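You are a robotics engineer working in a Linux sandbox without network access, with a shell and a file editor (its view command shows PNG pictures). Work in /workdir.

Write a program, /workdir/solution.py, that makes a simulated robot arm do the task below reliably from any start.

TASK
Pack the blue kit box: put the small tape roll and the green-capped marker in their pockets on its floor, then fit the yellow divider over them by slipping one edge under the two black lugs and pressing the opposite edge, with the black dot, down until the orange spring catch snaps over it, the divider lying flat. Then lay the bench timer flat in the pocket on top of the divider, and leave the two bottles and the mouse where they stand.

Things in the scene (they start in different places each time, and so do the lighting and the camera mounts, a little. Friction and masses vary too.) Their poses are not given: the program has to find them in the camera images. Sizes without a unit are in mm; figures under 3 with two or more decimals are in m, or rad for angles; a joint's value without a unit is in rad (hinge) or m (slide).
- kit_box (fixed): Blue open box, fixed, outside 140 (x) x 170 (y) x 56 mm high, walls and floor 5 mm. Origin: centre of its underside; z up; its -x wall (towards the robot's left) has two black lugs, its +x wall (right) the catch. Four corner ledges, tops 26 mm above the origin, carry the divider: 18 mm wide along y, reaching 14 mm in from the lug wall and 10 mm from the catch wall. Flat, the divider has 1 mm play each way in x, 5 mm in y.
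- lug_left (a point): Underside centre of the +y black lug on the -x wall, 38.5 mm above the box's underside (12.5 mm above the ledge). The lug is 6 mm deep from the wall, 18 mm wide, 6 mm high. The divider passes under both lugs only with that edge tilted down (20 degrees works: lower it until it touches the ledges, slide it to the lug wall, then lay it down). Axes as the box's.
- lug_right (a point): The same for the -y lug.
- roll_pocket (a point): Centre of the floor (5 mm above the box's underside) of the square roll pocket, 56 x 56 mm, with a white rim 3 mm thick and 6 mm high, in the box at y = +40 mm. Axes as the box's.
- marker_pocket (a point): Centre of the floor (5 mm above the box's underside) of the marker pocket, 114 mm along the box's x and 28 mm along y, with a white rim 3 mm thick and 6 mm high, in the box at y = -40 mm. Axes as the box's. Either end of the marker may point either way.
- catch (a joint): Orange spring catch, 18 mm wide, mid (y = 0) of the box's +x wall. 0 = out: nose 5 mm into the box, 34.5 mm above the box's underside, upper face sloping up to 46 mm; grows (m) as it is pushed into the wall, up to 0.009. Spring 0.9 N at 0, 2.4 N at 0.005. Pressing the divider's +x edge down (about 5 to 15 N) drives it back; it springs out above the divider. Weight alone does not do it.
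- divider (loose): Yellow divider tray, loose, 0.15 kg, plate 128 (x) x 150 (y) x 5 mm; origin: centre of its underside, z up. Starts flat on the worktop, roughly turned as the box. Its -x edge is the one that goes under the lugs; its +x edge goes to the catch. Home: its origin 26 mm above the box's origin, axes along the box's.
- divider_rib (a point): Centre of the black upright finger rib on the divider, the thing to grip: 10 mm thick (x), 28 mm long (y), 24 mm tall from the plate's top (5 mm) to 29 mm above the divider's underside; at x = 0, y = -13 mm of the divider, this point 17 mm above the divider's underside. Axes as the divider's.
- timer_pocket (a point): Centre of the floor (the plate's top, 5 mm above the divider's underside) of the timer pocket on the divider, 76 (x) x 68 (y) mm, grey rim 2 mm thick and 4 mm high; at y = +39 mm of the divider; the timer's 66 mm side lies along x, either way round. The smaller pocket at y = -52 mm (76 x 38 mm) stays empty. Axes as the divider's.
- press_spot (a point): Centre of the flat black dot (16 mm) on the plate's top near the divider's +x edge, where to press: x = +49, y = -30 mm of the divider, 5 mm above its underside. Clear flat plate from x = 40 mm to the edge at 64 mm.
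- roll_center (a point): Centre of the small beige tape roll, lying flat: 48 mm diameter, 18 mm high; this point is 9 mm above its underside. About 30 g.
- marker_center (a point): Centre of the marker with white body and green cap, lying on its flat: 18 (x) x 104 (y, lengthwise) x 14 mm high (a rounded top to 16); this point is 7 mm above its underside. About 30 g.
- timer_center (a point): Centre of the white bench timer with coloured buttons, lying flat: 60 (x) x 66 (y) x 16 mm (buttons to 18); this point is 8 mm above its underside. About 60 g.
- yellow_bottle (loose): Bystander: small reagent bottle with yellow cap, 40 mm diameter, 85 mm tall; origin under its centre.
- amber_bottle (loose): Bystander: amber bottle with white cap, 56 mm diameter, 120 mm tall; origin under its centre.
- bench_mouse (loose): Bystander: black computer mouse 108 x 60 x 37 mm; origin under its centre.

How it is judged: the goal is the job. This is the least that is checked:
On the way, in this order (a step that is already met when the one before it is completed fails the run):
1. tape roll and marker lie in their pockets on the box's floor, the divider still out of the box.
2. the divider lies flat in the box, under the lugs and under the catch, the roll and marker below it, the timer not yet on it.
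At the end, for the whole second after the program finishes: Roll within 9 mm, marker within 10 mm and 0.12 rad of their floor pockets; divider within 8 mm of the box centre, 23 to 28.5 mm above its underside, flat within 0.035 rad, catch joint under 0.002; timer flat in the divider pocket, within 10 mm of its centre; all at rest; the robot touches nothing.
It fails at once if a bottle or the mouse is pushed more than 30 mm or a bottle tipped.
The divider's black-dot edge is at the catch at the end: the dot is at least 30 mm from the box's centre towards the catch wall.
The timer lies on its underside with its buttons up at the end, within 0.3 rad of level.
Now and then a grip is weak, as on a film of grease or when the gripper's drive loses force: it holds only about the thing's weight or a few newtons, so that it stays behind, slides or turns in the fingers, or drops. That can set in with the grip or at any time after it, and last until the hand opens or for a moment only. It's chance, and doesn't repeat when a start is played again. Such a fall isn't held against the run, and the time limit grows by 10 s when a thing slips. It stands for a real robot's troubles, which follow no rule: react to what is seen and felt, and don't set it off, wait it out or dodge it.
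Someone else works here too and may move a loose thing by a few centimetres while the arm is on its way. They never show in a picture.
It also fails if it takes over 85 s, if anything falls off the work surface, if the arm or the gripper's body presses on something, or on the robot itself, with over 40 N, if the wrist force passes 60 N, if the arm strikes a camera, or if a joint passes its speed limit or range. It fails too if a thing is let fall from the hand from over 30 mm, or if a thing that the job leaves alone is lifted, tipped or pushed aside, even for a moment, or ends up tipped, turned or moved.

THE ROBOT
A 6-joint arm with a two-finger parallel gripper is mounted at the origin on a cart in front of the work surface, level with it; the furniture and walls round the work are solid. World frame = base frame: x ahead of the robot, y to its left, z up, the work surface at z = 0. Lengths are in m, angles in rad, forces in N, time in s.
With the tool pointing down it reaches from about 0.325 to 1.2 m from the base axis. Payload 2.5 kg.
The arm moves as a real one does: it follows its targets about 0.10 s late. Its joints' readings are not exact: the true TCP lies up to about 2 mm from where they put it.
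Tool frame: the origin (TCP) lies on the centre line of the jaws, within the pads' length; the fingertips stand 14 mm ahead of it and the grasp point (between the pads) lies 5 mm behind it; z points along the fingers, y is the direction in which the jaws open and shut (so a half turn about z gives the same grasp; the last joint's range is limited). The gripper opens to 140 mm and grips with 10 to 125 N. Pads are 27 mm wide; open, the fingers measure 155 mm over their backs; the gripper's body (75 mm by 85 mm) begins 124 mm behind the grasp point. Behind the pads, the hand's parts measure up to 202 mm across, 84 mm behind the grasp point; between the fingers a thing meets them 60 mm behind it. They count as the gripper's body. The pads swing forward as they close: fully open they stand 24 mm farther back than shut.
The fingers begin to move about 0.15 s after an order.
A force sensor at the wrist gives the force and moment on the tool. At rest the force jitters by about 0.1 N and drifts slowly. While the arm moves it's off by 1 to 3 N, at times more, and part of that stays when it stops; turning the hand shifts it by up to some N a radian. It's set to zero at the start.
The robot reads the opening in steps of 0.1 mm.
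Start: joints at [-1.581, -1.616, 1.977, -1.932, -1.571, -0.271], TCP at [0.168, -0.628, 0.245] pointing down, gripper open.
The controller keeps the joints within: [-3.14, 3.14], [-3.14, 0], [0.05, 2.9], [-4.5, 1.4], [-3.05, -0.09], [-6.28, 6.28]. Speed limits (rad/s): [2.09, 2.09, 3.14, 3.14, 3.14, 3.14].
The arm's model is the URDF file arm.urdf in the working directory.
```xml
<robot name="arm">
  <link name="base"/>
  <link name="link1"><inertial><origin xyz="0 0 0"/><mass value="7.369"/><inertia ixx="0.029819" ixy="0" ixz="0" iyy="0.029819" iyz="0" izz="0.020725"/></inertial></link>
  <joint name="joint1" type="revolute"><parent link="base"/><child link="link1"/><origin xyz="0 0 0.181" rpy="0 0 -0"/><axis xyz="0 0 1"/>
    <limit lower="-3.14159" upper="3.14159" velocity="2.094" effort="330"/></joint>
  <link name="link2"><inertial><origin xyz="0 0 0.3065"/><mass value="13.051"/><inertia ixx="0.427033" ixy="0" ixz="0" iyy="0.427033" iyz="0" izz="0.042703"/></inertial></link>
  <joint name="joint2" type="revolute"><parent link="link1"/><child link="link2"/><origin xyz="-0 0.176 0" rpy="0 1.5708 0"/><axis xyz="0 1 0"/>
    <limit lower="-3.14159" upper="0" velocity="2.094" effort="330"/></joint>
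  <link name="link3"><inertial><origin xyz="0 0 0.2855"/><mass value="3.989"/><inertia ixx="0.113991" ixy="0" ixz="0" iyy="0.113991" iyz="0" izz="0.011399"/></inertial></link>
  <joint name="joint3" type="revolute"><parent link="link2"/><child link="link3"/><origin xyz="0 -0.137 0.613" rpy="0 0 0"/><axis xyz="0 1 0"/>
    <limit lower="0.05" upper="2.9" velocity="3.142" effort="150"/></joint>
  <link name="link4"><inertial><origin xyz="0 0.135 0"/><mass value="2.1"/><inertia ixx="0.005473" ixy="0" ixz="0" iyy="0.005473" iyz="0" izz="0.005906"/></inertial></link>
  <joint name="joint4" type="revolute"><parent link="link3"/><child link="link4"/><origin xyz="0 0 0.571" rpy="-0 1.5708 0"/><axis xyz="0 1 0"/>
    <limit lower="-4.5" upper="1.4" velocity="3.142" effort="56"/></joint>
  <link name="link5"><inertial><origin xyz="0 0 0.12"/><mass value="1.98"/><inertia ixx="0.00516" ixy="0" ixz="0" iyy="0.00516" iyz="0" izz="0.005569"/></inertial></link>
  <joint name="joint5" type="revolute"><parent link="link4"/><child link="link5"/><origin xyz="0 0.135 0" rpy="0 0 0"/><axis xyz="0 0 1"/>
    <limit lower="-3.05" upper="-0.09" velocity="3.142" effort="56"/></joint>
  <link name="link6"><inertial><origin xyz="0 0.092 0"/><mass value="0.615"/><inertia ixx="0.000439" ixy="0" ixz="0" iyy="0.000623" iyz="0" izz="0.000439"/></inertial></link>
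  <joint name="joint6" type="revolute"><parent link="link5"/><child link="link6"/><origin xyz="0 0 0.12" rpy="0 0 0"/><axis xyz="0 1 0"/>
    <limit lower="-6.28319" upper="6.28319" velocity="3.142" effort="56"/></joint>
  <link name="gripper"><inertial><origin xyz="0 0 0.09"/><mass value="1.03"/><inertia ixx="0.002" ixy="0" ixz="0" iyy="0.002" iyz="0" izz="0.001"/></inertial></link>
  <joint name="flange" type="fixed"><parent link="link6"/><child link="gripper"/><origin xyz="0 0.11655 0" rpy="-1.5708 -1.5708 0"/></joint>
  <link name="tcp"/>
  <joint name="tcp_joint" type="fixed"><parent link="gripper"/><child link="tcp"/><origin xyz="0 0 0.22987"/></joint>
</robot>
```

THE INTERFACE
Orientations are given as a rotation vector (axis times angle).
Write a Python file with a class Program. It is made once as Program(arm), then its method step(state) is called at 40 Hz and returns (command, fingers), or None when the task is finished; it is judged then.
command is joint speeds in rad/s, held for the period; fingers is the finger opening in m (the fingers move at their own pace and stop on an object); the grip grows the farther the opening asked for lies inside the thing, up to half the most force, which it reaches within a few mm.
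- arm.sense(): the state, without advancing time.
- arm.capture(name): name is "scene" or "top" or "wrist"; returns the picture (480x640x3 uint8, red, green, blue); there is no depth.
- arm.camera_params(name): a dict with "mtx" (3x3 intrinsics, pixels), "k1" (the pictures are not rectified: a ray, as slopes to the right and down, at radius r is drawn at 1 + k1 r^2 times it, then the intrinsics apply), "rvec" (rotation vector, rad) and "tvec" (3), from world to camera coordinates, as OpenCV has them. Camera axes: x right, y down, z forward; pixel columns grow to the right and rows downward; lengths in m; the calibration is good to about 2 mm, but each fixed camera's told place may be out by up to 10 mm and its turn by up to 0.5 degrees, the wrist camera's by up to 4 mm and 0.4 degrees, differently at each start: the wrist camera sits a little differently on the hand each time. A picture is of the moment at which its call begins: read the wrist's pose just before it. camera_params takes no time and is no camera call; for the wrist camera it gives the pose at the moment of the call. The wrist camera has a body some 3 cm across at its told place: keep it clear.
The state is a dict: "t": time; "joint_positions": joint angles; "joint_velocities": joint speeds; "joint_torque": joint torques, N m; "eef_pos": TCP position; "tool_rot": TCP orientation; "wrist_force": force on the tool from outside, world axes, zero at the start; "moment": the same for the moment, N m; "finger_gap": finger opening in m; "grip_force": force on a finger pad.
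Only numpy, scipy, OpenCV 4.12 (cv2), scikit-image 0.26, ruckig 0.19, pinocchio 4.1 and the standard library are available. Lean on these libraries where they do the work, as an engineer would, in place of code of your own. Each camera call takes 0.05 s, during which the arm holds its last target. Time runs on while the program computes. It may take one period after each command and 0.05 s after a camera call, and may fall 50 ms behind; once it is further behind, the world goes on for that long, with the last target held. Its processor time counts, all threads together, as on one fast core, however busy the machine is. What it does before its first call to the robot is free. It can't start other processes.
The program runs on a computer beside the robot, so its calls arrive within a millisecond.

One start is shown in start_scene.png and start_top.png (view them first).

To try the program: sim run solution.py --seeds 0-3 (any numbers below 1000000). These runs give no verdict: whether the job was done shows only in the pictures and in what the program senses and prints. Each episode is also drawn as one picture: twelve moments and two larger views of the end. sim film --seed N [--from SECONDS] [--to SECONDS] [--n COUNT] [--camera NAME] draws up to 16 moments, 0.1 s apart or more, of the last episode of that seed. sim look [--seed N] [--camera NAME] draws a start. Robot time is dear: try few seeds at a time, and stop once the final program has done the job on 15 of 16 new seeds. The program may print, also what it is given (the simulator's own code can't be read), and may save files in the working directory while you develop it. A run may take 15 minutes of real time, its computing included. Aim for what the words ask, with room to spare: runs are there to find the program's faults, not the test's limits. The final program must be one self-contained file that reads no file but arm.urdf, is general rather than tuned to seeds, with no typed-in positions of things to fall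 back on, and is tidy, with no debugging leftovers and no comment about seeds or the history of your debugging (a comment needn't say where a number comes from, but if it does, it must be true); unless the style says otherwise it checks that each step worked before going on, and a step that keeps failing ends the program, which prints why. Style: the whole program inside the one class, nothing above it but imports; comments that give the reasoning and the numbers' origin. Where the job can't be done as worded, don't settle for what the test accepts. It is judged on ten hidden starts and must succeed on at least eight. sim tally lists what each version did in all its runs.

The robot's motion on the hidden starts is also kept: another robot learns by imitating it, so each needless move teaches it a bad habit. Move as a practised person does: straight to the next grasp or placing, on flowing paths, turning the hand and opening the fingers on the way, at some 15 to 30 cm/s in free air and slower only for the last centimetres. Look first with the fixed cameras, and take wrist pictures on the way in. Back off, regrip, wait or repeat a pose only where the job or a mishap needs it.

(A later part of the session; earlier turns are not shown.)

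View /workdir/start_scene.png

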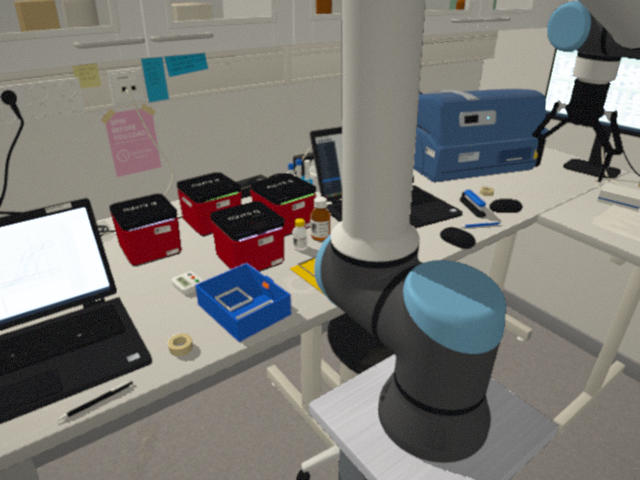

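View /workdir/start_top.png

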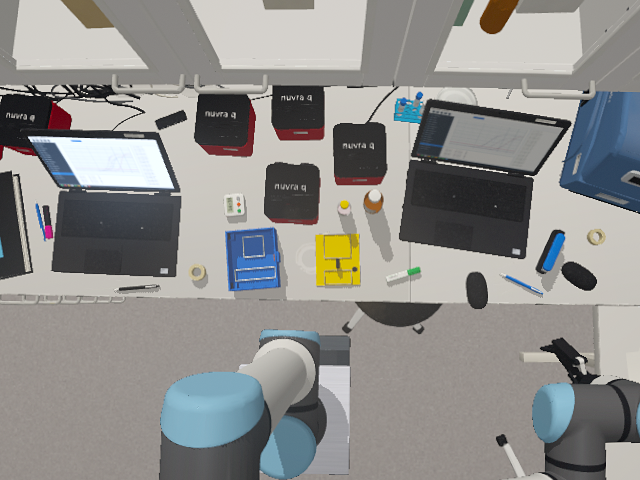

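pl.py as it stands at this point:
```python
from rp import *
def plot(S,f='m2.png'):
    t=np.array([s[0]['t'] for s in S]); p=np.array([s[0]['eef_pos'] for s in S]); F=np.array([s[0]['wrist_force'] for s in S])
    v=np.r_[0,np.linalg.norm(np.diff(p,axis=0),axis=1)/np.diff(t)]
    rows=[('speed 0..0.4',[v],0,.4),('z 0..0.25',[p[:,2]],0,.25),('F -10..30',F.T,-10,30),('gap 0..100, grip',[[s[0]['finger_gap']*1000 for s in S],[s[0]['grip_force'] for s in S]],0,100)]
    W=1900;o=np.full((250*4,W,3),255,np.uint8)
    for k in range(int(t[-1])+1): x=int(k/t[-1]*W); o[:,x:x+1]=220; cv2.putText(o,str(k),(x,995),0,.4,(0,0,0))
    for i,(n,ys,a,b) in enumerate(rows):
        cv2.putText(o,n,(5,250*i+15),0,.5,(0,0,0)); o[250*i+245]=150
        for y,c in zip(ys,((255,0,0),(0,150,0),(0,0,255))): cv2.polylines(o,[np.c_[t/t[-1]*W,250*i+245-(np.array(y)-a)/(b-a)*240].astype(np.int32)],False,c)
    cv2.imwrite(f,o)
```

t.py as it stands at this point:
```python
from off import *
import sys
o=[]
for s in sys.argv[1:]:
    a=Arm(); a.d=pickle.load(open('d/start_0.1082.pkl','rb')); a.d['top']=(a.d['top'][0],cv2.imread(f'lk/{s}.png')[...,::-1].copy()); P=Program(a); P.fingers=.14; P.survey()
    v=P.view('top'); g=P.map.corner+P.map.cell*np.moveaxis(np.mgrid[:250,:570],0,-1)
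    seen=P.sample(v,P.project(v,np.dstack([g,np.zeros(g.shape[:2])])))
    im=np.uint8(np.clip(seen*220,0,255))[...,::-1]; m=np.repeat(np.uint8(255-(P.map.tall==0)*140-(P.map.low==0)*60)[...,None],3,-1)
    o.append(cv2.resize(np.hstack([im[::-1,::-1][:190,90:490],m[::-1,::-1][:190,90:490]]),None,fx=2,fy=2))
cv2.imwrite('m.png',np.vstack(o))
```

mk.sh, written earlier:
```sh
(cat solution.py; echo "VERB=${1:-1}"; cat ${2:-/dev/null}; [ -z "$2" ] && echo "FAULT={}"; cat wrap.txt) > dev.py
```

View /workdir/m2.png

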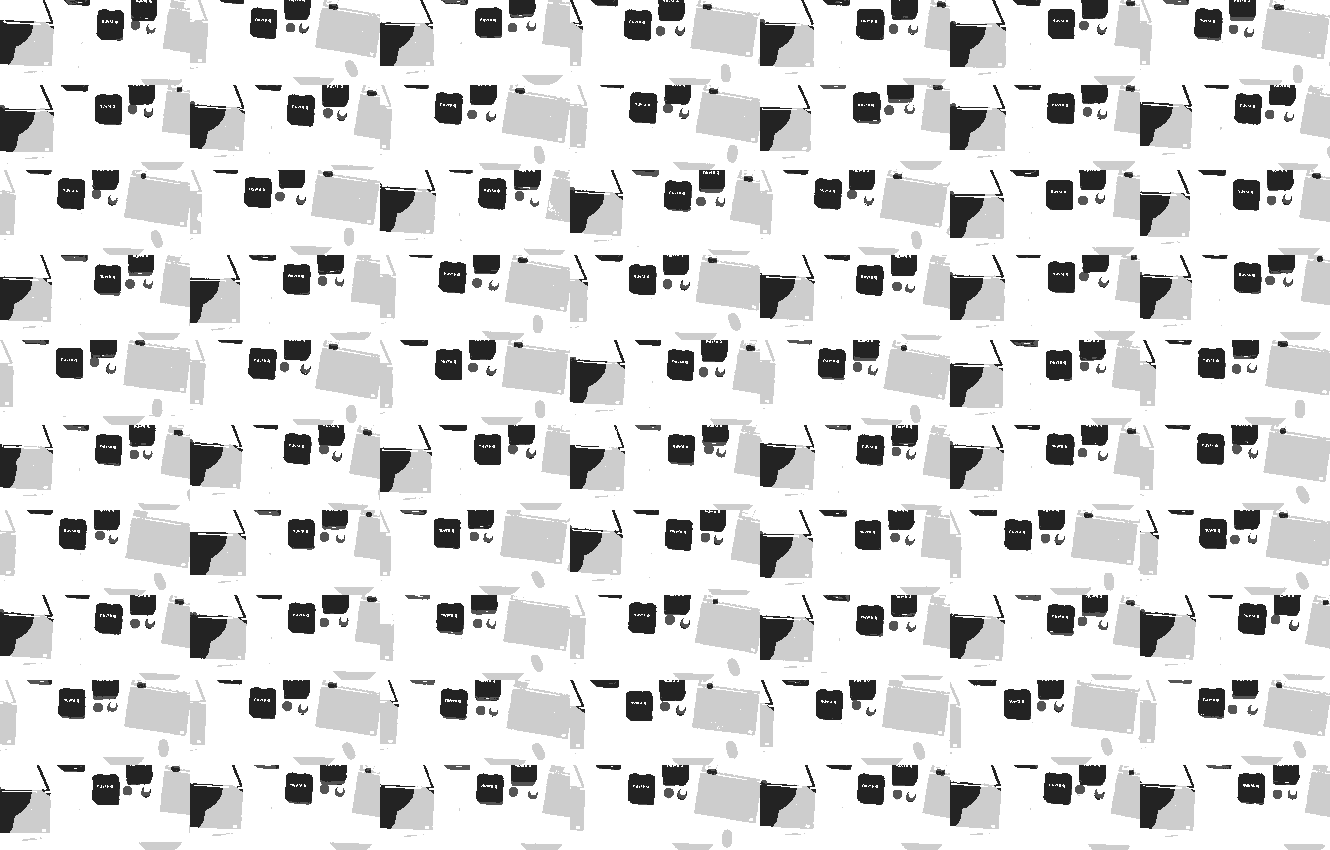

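```bash
cd /workdir; mkdir -p lw; for s in $(seq 100 189); do f=$(sim look --seed $s --camera wrist | sed 's/picture: //'); mv $f lw/$s.png; done; python3 - <<'E'
import cv2,glob,numpy as np
r=[]
for f in sorted(glob.glob('lw/*.png')):
    im=cv2.imread(f).astype(float); w=np.median(im[100:200,60:90].reshape(-1,3),0)
    r.append((round((im[285:300,485:495]/w).mean(),2),f[3:6],w.round().tolist()))
r.sort(reverse=True); print(*r[:8],sep='\n'); print(sorted(r,key=lambda x:sum(x[2]))[:3], sorted(r,key=lambda x:-np.ptp(x[2]))[:3])
E
```

```text
(np.float64(0.25), '163', [228.0, 230.0, 228.0])
(np.float64(0.24), '129', [224.0, 229.0, 228.0])
(np.float64(0.24), '111', [217.0, 228.0, 232.0])
(np.float64(0.24), '104', [227.0, 230.0, 228.0])
(np.float64(0.22), '177', [211.0, 217.0, 219.0])
(np.float64(0.22), '128', [229.0, 230.0, 228.0])
(np.float64(0.22), '108', [226.0, 230.0, 229.0])
(np.float64(0.21), '178', [227.0, 231.0, 228.0])
[(np.float64(0.15), '141', [200.0, 213.0, 215.0]), (np.float64(0.22), '177', [211.0, 217.0, 219.0]), (np.float64(0.15), '140', [218.0, 219.0, 217.0])] [(np.float64(0.24), '111', [217.0, 228.0, 232.0]), (np.float64(0.15), '141', [200.0, 213.0, 215.0]), (np.float64(0.09), '135', [219.0, 229.0, 233.0])]
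```

```bash
cd /workdir; sh mk.sh 0; sim run dev.py --seeds 163,129,111,104,100,125,141,169 | grep -v -e drawn -e printed| cut -c1-170
```

```text
seed 163: ran (32.55 s)
  peaks (forces smoothed over 0.04 s; joint_speed as a share of its limit): {'wrist_N': 20.26, 'joint_speed': 0.65}
    log 0.0910
       [7.25] feel True F [-1.   0.4  3.6] obj [-0.0, -40.0, 5.2, -0.0, -0.0, -90.0] 
       [10.80] bow [-0.00873391  0.01573909]
       [13.25] feel True F [-3.9  1.1  9.3] obj [0.0, 40.0, 5.1, -0.0, 0.0, 167.5] 
       [17.80] inhand [0.0, 0.0, 0.0, 0.0, 0.0, 0.0]
       [19.23] feel True F [-1.5 -0.9  4.4] obj [5.7, 0.1, 47.9, 0.0, -20.0, -0.0] [-54.4  26.2]
       [20.07] feel True F [-0.1 -3.6  1.3] obj [-3.3, -0.1, 48.7, -0.0, -20.0, -0.0] [-63.2  26.9]
       [23.90] feel True F [-5.2  0.6 20.1] obj 45.1 
       [30.30] feel True F [-1.1  0.4  4.8] obj [-0.8, 39.5, 31.5, -0.0, 0.0, 90.2] 
seed 129: ran (33.1 s)
  peaks (forces smoothed over 0.04 s; joint_speed as a share of its limit): {'wrist_N': 21.63, 'joint_speed': 0.58}
    log 0.1355
       [6.42] feel True F [-0.9  1.   5.1] obj [-0.0, -40.0, 5.2, -0.0, -0.0, -90.0] 
       [6.97] bow [-0.04477795  0.0301817 ]
       [10.50] bow [-0.06627512  0.02813554]
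       [13.53] feel True F [-2.7  1.1  8. ] obj [0.0, 40.0, 5.1, -0.0, 0.0, -169.1] 
       [18.02] inhand [0.0, 0.0, 0.0, 0.0, -0.0, 0.0]
       [19.45] feel True F [-1.  -0.1  3.9] obj [5.7, -0.0, 47.9, -0.0, -20.0, -0.0] [-54.5  26.2]
       [20.27] feel True F [ 0.5 -3.8  0.2] obj [-3.1, -0.0, 48.9, -0.0, -20.0, -0.0] [-63.   26.9]
       [23.90] feel True F [-4.9  5.1 21.1] obj 45.1 
       [30.82] feel True F [-1.   1.3  5.2] obj [-0.9, 39.7, 31.6, -0.0, -0.0, 90.3] 
seed 111: ran (32.6 s)
  peaks (forces smoothed over 0.04 s; joint_speed as a share of its limit): {'wrist_N': 19.84, 'joint_speed': 0.68}
    log 0.0914
       [7.45] feel True F [-1.1  0.2  4.5] obj [-0.0, -40.0, 5.2, -0.0, -0.0, -90.0] 
       [13.68] feel True F [-0.5  0.3  6. ] obj [0.0, 40.1, 5.1, -0.0, 0.0, 178.2] 
       [18.43] inhand [0.0, 0.0, 0.0, 0.0, -0.0, 0.0]
       [19.85] feel True F [-1.1 -0.5  4.3] obj [5.7, 0.1, 47.9, 0.0, -20.0, -0.0] [-54.5  26.2]
       [20.73] feel True F [-0.4 -3.9  1.4] obj [-3.4, -0.1, 48.7, -0.0, -20.0, -0.0] [-63.4  26.9]
       [24.57] feel True F [-4.6  0.5 19.8] obj 45.1 
       [30.32] feel True F [-1.4  0.2  4. ] obj [-0.8, 39.6, 31.5, -0.0, 0.0, 90.2] 
seed 104: ran (31.9 s)
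  peaks (forces smoothed over 0.04 s; joint_speed as a share of its limit): {'wrist_N': 18.73, 'joint_speed': 0.63}
    log 0.0953
       [7.45] feel True F [-2.6  0.6 10. ] obj [0.0, -39.9, 5.1, 0.0, 0.0, -90.0] 
       [13.12] feel True F [-1.5  0.2  5.4] obj [0.0, 40.0, 5.2, -0.0, -0.0, 162.8] 
       [17.82] inhand [-0.0, 0.0, 0.0, 0.0, -0.0, 0.0]
       [19.23] feel True F [-0.9 -0.8  4.2] obj [5.7, 0.0, 48.0, 0.0, -20.0, -0.0] [-54.4  26.3]
       [20.07] feel True F [-0.5 -3.7  1.1] obj [-3.2, -0.0, 48.9, 0.0, -20.0, -0.0] [-63.2  27. ]
       [23.88] feel True F [-5.3 -0.3 18.7] obj 45.2 
       [29.62] feel True F [-1.1  0.1  4.6] obj [-0.5, 39.5, 31.4, -0.0, 0.0, 90.2] 
seed 100: ran (32.52 s)
  peaks (forces smoothed over 0.04 s; joint_speed as a share of its limit): {'wrist_N': 21.59, 'joint_speed': 0.61}
    log 0.1499
       [7.45] feel True F [-3.6  0.8 11.5] obj [-0.0, -39.9, 5.2, -0.0, 0.0, -90.0] 
       [13.15] feel True F [-1.7  0.1  6.9] obj [0.0, 40.0, 5.2, -0.0, -0.0, 129.1] 
       [14.90] locate divider False [460.2, -128.8, 0.0, 0.0, 0.0, -84.2] inbox 
       [18.43] inhand [-0.0, 0.0, 0.0, 0.0, 0.0, 0.0]
       [19.82] feel True F [-1.1 -0.8  4.2] obj [5.7, 0.0, 48.0, 0.0, -20.0, -0.0] [-54.4  26.3]
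       [20.65] feel True F [ 0.1 -4.4  1.8] obj [-3.0, -0.1, 48.9, -0.0, -20.0, -0.0] [-63.  27.]
       [24.48] feel True F [-7.5 -0.7 20.7] obj 45.1 
       [30.23] feel True F [-1.   0.2  3.7] obj [-0.3, 39.7, 31.4, 0.0, 0.0, 90.1] 
seed 125: ran (37.0 s, 0.1 s of it while the program computed)
  peaks (forces smoothed over 0.04 s; joint_speed as a share of its limit): {'wrist_N': 19.14, 'joint_speed': 0.66}; upsets: ['roll was moved 32 mm at 5.4 s']
    log 0.1095
       [7.30] feel True F [-3.1  0.6 10.4] obj [0.0, -39.9, 5.1, 0.0, 0.0, -90.0] 
       [13.22] feel True F [-0.9  0.   3.9] obj [0.0, 40.0, 5.2, 0.0, 0.0, 103.2] 
    16.8 s, divider: it has slipped out of the fingers
       [20.43] inhand [0.0, 0.0, 0.0, 0.0, -0.0, 0.0]
       [21.82] feel True F [-1.2 -0.5  4. ] obj [5.7, 0.0, 48.0, 0.0, -20.0, -0.0] [-54.5  26.3]
       [22.65] feel True F [ 0.  -3.7  0.7] obj [-3.1, -0.1, 48.9, -0.0, -20.0, -0.0] [-63.  27.]
       [26.45] feel True F [-6.1  0.4 19. ] obj 45.1 
    29.9 s, timer: it has slipped out of the fingers
       [34.73] feel True F [-1.8  0.3  5.6] obj [-0.4, 39.8, 31.5, -0.0, 0.0, 90.1] 
seed 141: ran (10.62 s)
  peaks (forces smoothed over 0.04 s; joint_speed as a share of its limit): {'wrist_N': 22.9, 'joint_speed': 0.24}
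    log 0.1410
    6.4 s, marker: the hand met something unexpected
    9.3 s, marker: the hand met something unexpected
    9.3 s, marker: the hand met something unexpected
    9.3 s, marker: the hand met something unexpected
    9.3 s, marker: the hand met something unexpected
    Stopped at 9.3 s: the marker went wrong 5 times
seed 169: ran (36.95 s)
  peaks (forces smoothed over 0.04 s; joint_speed as a share of its limit): {'wrist_N': 18.4, 'joint_speed': 0.59}; upsets: ['roll was moved 21 mm at 5.4 s']
    log 0.1116
       [7.78] feel True F [-0.5 -0.3  4.9] obj [0.0, -40.0, 4.8, 0.0, 0.0, -90.0] 
       [13.70] feel True F [-5.4  0.4 12.5] obj [0.0, 40.1, 5.2, -0.0, -0.0, 132.4] 
    14.3 s, roll: it is not seen in its pocket
       [18.00] feel True F [-1.7  0.   5.5] obj [-0.0, 40.0, 5.2, 0.0, 0.0, 88.2] 
       [22.80] inhand [-0.0, 0.0, 0.0, 0.0, -0.0, 0.0]
       [24.23] feel True F [-0.8 -1.2  4.8] obj [5.7, 0.1, 47.9, 0.0, -20.0, -0.0] [-54.4  26.2]
       [25.05] feel True F [ 0.5 -4.   1.1] obj [-3.0, 0.0, 48.8, 0.0, -20.0, -0.0] [-63.  27.]
       [28.95] feel True F [-5.2 -0.3 18.3] obj 45.1 
       [32.33] bow [-0.00491499  0.01731597]
       [34.67] feel True F [-0.6 -0.   4.3] obj [-0.5, 39.7, 31.4, 0.0, 0.0, 90.2] 
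8 run
```

```bash
cd /workdir; cat > t.py <<'E'
from pl import *
S,P,V=replay('0.1410'); print(mm(P,P.mount)); trace(S,6.1,6.6,2); trace(S,9.0,9.4,1); A=V[:4]
for v in V:
    P.where=dict(v.where); print(v.t,P.locate('box',v),mm(P,P.where['box']),P.locate('marker',v),mm(P,P.where['marker']))
S,P,V=replay('0.1499'); v=[v for v in V if 14.8<v.t<15][0]; A+=[v]; P.where=dict(v.where); print([mm(P,g) for g in P.guesses('divider',v,False)],P.locate('divider',v),mm(P,P.where['divider']))
S,P,V=replay('0.1116'); A+=[v for v in V if 8.5<v.t<15][:4]; trace(S,10.2,13.9,6)
for v in V[4:11]:
    P.where=dict(v.where); print(v.t,P.locate('box',v),mm(P,P.where['box']),P.locate('roll',v),mm(P,np.linalg.inv(P.where['box'])@P.where['roll']))
sheet(A,cols=3,sc=1)
E
python3 t.py | cut -c1-200
```

View /workdir/m.png

```text
[-2.6 -1.3  2.5 -0.   0.   0. ]
6.100 cmd [ 417.8 -110.2   32.1    0.     0.   -94.3] pos [ 417.7 -110.1   33.4] F [ 0.4  1.4 -0.6] dF [-0.2 -0.1 -0.5] fing 15.0 gap 16.1 grip 30.3 marker
6.150 cmd [ 417.8 -110.2   31.5    0.     0.   -94.3] pos [ 417.7 -110.1   32.8] F [ 0.3  1.2 -0.3] dF [-0.3 -0.3 -0.1] fing 15.0 gap 16.1 grip 30.3 marker
6.200 cmd [ 417.8 -110.2   30.9    0.     0.   -94.3] pos [ 417.7 -110.1   32.2] F [ 0.9  1.2 -0.2] dF [ 0.3 -0.2 -0. ] fing 15.0 gap 16.1 grip 30.3 marker
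6.250 cmd [ 417.8 -110.2   30.3    0.     0.   -94.3] pos [ 417.7 -110.1   31.6] F [ 0.7  1.3 -0.1] dF [ 0.1 -0.1  0. ] fing 15.0 gap 16.1 grip 30.3 marker
6.300 cmd [ 417.8 -110.2   29.7    0.     0.   -94.3] pos [ 417.7 -110.1   31. ] F [0.6 1.5 0.2] dF [0.  0.1 0.4] fing 15.0 gap 16.1 grip 30.3 marker
6.350 cmd [ 417.8 -110.2   29.1    0.     0.   -94.3] pos [ 417.7 -110.1   30.4] F [0.8 1.8 0.2] dF [0.1 0.4 0.2] fing 15.0 gap 16.1 grip 30.3 marker
6.400 cmd [ 417.8 -110.2   28.5    0.     0.   -94.3] pos [ 417.8 -110.2   29.9] F [0.8 1.7 2.3] dF [0.1 0.2 2.3] fing 15.0 gap 16.1 grip 30.5 marker
6.450 cmd [ 417.8 -110.2   30.     0.    -0.   -94.3] pos [ 418.1 -110.4   29.6] F [-2.4  5.  21. ] dF [-2.8  3.3 19.2] fing 15.0 gap 16.1 grip 32.1 marker
6.500 cmd [ 417.8 -110.2   30.8    0.    -0.   -94.3] pos [ 418.3 -110.5   29.8] F [1.7 1.5 3.7] dF [ 1.6 -0.8 -1. ] fing 15.0 gap 16.1 grip 30.6 marker
6.550 cmd [ 417.8 -110.2   33.2    0.    -0.   -94.3] pos [ 418.  -110.3   30.1] F [1.2 1.2 0.2] dF [ 0.9 -0.9 -4.1] fing 15.0 gap 16.1 grip 30.4 marker
6.600 cmd [ 417.8 -110.2   37.5    0.    -0.   -94.3] pos [ 417.8 -110.2   30.9] F [ 0.7  0.8 -1.1] dF [ 0.2 -1.1 -4.5] fing 15.0 gap 16.1 grip 30.3 marker
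9.000 cmd [ 419.5 -324.9   27.1    0.     0.  -101.1] pos [ 419.5 -324.9   28.4] F [ 1.2  1.8 -0.7] dF [0.1 0.1 0.1] fing 15.0 gap 16.1 grip 30.3 marker
9.025 cmd [ 419.5 -324.9   26.8    0.     0.  -101.1] pos [ 419.5 -324.9   28.1] F [ 1.2  1.9 -0.3] dF [0.1 0.1 0.4] fing 15.0 gap 16.1 grip 30.3 marker
9.050 cmd [ 419.5 -324.9   26.5    0.     0.  -101.1] pos [ 419.5 -324.9   27.8] F [ 1.4  1.7 -0.4] dF [0.3 0.  0.4] fing 15.0 gap 16.1 grip 30.3 marker
9.075 cmd [ 419.5 -324.9   26.2    0.     0.  -101.1] pos [ 419.5 -324.9   27.5] F [1.2 1.9 0. ] dF [0.  0.1 0.7] fing 15.0 gap 16.1 grip 30.3 marker
9.100 cmd [ 419.5 -324.9   25.9    0.     0.  -101.1] pos [ 419.5 -324.9   27.2] F [ 1.   1.7 -0. ] dF [-0.2 -0.1  0.6] fing 15.0 gap 16.1 grip 30.3 marker
9.125 cmd [ 419.5 -324.9   25.6    0.     0.  -101.1] pos [ 419.5 -324.9   26.9] F [ 0.8  1.6 -0.3] dF [-0.4 -0.1  0.3] fing 15.0 gap 16.1 grip 30.3 marker
9.150 cmd [ 419.5 -324.9   25.3    0.     0.  -101.1] pos [ 419.5 -324.9   26.6] F [ 0.8  2.  -1.1] dF [-0.3  0.2 -0.5] fing 15.0 gap 16.1 grip 30.3 marker
9.175 cmd [ 419.5 -324.9   25.     0.     0.  -101.1] pos [ 419.5 -324.9   26.3] F [ 0.8  1.8 -0.6] dF [-0.2  0.  -0. ] fing 15.0 gap 16.1 grip 30.3 marker
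9.200 cmd [ 419.5 -324.9   24.7    0.     0.  -101.1] pos [ 419.5 -324.9   26. ] F [ 1.1  2.1 -0.6] dF [0.1 0.3 0. ] fing 15.0 gap 16.1 grip 30.3 marker
9.225 cmd [ 419.5 -324.9   24.4    0.     0.  -101.1] pos [ 419.5 -324.9   25.7] F [ 0.5  1.9 -0.5] dF [-0.5  0.1  0.1] fing 15.0 gap 16.1 grip 30.3 marker
9.250 cmd [ 419.5 -324.9   24.1    0.     0.  -101.1] pos [ 419.5 -324.9   25.4] F [ 0.6  1.8 -0.2] dF [-0.4 -0.1  0.4] fing 15.0 gap 16.1 grip 30.3 marker
9.275 cmd [ 419.5 -324.9   23.8    0.     0.  -101.1] pos [ 419.5 -324.9   25.1] F [1.1 2.2 0. ] dF [0.2 0.4 0.6] fing 15.0 gap 16.1 grip 30.3 marker
9.300 cmd [ 419.5 -324.9   23.5    0.     0.  -101.1] pos [ 419.5 -324.9   24.9] F [1.  2.1 1.7] dF [0.  0.3 2.2] fing 15.0 gap 16.1 grip 30.5 marker
9.325 cmd [ 419.5 -324.9   24.8    0.    -0.  -101.1] pos [ 419.5 -324.9   24.6] F [-0.2  5.2 14.5] dF [-1.2  3.3 14.8] fing 15.0 gap 16.1 grip 31.5 marker
1.825 False [ 452.2 -123.9    0.     0.     0.   -94.6] True [ 419.2 -323.8    0.     0.    -0.   169.5]
2.35 False [ 452.2 -123.9    0.     0.     0.   -94.6] True [ 419.5 -324.9    0.     0.    -0.   168.9]
4.675 True [ 457.5 -113.     0.     0.     0.   -94.4] False [ 419.5 -324.9    0.     0.    -0.   168.9]
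5.2 True [ 457.6 -113.2    0.     0.     0.   -94.3] True [ 418.2 -110.3    5.     0.    -0.   176. ]
[array([ 464. , -116.4,    0. ,    0. ,    0. ,  -84.4])] False [ 460.2 -128.8    0.     0.     0.   -84.2]
10.250 cmd [398.1 307.1  34.3   0.    0.  -42.1] pos [398.2 307.3  44.1] F [-0.9 -0.1 -0.4] dF [ 0.6 -0.4 -0.4] fing 72.0 gap 72.0 grip 0.0 None
10.400 cmd [398.1 307.1  21.8   0.    0.  -42.1] pos [398.2 307.2  31.2] F [-1.8  0.7 -1.1] dF [-0.4  0.4 -0.7] fing 72.0 gap 72.0 grip 0.0 None
10.550 cmd [398.1 307.1  18.8   0.    0.  -42.1] pos [397.9 307.1  20.8] F [-1.1 -0.1 -1. ] dF [ 0.  -0.3 -0.4] fing 45.0 gap 72.0 grip 0.0 None
10.700 cmd [398.1 307.1  18.8   0.    0.  -42.1] pos [398.  307.1  18.8] F [-2.1 -0.  -0. ] dF [-0.7 -0.1  0.5] fing 45.0 gap 72.0 grip 0.0 None
10.850 cmd [398.1 307.1  18.8   0.    0.  -42.1] pos [398.3 307.2  19. ] F [-3.4 -0.2  5.8] dF [-1.3 -0.2  4.8] fing 45.0 gap 45.9 grip 23.4 None
11.000 cmd [398.1 307.1  19.8   0.    0.  -42.1] pos [398.3 307.2  19. ] F [-2.3  0.3  3.3] dF [0.2 0.3 0.5] fing 45.0 gap 45.9 grip 23.8 roll
11.150 cmd [398.1 307.1  32.8   0.    0.  -42.1] pos [397.9 307.   21.9] F [-1.7 -0.2 -2.2] dF [ 0.5 -0.5 -3.2] fing 45.0 gap 45.9 grip 23.8 roll
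11.300 cmd [398.1 307.1  60.6   0.    0.  -42.1] pos [397.8 307.   38.8] F [-1.2  0.8 -3.1] dF [ 0.7  0.5 -2.6] fing 45.0 gap 45.9 grip 23.8 roll
11.450 cmd [399.8 304.2  86.5   0.    0.  -41.4] pos [398.3 307.   67.1] F [-1.8  1.8  1.6] dF [-0.   1.2  2.9] fing 45.0 gap 45.9 grip 23.8 roll
11.600 cmd [408.9 287.6  96.4   0.    0.  -37.2] pos [401.9 301.   89.6] F [-1.9  1.6  1.3] dF [0.  0.4 1.3] fing 45.0 gap 45.9 grip 23.8 roll
11.750 cmd [426.2 256.4  96.8   0.    0.  -29.3] pos [413.1 280.8  96.5] F [-5.2  1.9 -1. ] dF [-2.8  1.1 -1.2] fing 45.0 gap 45.9 grip 23.8 roll
11.900 cmd [445.8 221.   96.8   0.    0.  -20.4] pos [430.9 248.3  96.8] F [-3.3 -2.3 -0.2] dF [-0.1 -2.8 -0.2] fing 45.0 gap 45.9 grip 23.8 roll
12.050 cmd [465.4 185.6  96.8   0.    0.  -11.4] pos [450.4 213.   96.8] F [-0.9 -1.4  0.5] dF [ 1.8 -1.4  0.2] fing 45.0 gap 45.9 grip 23.8 roll
12.200 cmd [483.4 152.9  96.8   0.    0.   -3.1] pos [469.9 177.7  96.7] F [-3.9 -2.  -2.4] dF [-1.3 -1.3 -2.5] fing 45.0 gap 45.9 grip 23.8 roll
12.350 cmd [494.  133.7  94.8   0.    0.    1.7] pos [486.3 148.   96.7] F [-3.1 -1.3  0. ] dF [-0.3  0.   0.2] fing 45.0 gap 45.9 grip 23.8 roll
12.500 cmd [496.6 129.2  79.    0.    0.    2.9] pos [495.2 132.4  92. ] F [-3.3 -1.4  1.5] dF [-0.5 -0.1  1.1] fing 45.0 gap 45.9 grip 23.8 roll
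12.650 cmd [496.6 129.2  53.8   0.    0.    2.9] pos [496.9 129.2  73.1] F [-3.6 -3.1 -1.6] dF [-0.3 -1.3 -2.2] fing 45.0 gap 45.9 grip 23.8 roll
12.800 cmd [496.6 129.2  37.8   0.    0.    2.9] pos [496.5 129.2  49.2] F [-3.9 -0.3 -1.6] dF [-0.2  1.3 -1.1] fing 45.0 gap 45.9 grip 23.8 roll
12.950 cmd [496.6 129.2  34.1   0.    0.    2.9] pos [496.2 129.2  37.1] F [-4.2 -1.4 -1. ] dF [-0.3 -0.1 -0.3] fing 45.0 gap 45.9 grip 23.8 roll
13.100 cmd [496.6 129.2  29.7   0.    0.    2.9] pos [496.5 129.2  33. ] F [-3.9 -1.2 -0.3] dF [ 0.1 -0.   0.3] fing 45.0 gap 45.9 grip 23.8 roll
13.250 cmd [496.6 129.2  25.9   0.    0.    2.9] pos [496.6 129.2  28.6] F [-3.7 -1.3  0.5] dF [0.2 0.2 0.8] fing 45.0 gap 45.9 grip 23.8 roll
13.400 cmd [496.6 129.2  25.    0.    0.    2.9] pos [496.6 129.2  25.8] F [-2.9 -0.9 -0. ] dF [0.3 0.3 0.6] fing 45.0 gap 45.9 grip 23.8 roll
13.550 cmd [496.6 129.2  24.1   0.    0.    2.9] pos [496.6 129.2  24.8] F [-3.1 -0.8 -0.2] dF [-0.   0.3  0.2] fing 45.0 gap 45.9 grip 23.8 roll
13.700 cmd [496.6 129.2  24.2  -0.   -0.    2.9] pos [496.7 129.2  24. ] F [-8.5 -0.7 12.1] dF [-5.4  0.4 12.5] fing 58.0 gap 45.9 grip 25.7 None
13.850 cmd [496.6 129.2  24.2  -0.   -0.    2.9] pos [496.7 129.2  24.2] F [-3.7 -0.9  0.1] dF [ 1.2  0.  -3.2] fing 58.0 gap 45.9 grip 23.8 None
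8.325 True [456.6 127.2   0.    0.    0.  -87.1] False [-165.9  -56.7    0.     0.    -0.    87.1]
9.175 True [456.1 125.    0.    0.    0.  -87.5] True [-186.3  -53.6    0.     0.    -0.    89.1]
9.775 True [456.2 126.1   0.    0.    0.  -87.3] True [-183.3  -49.4    0.     0.    -0.    86.8]
9.925 True [456.4 126.1   0.    0.    0.  -87.3] True [-183.6  -49.5    0.     0.    -0.    89.1]
14.275 True [455.9 126.9   0.    0.    0.  -87.3] True [-0.2 35.7  5.   0.  -0.  86.1]
14.775 True [455.8 126.8   0.    0.    0.  -87.3] True [-0.1 35.7  5.   0.  -0.  86. ]
14.825 True [455.7 126.8   0.    0.    0.  -87.3] True [-0.1 35.7  5.   0.  -0.  86.4]
```

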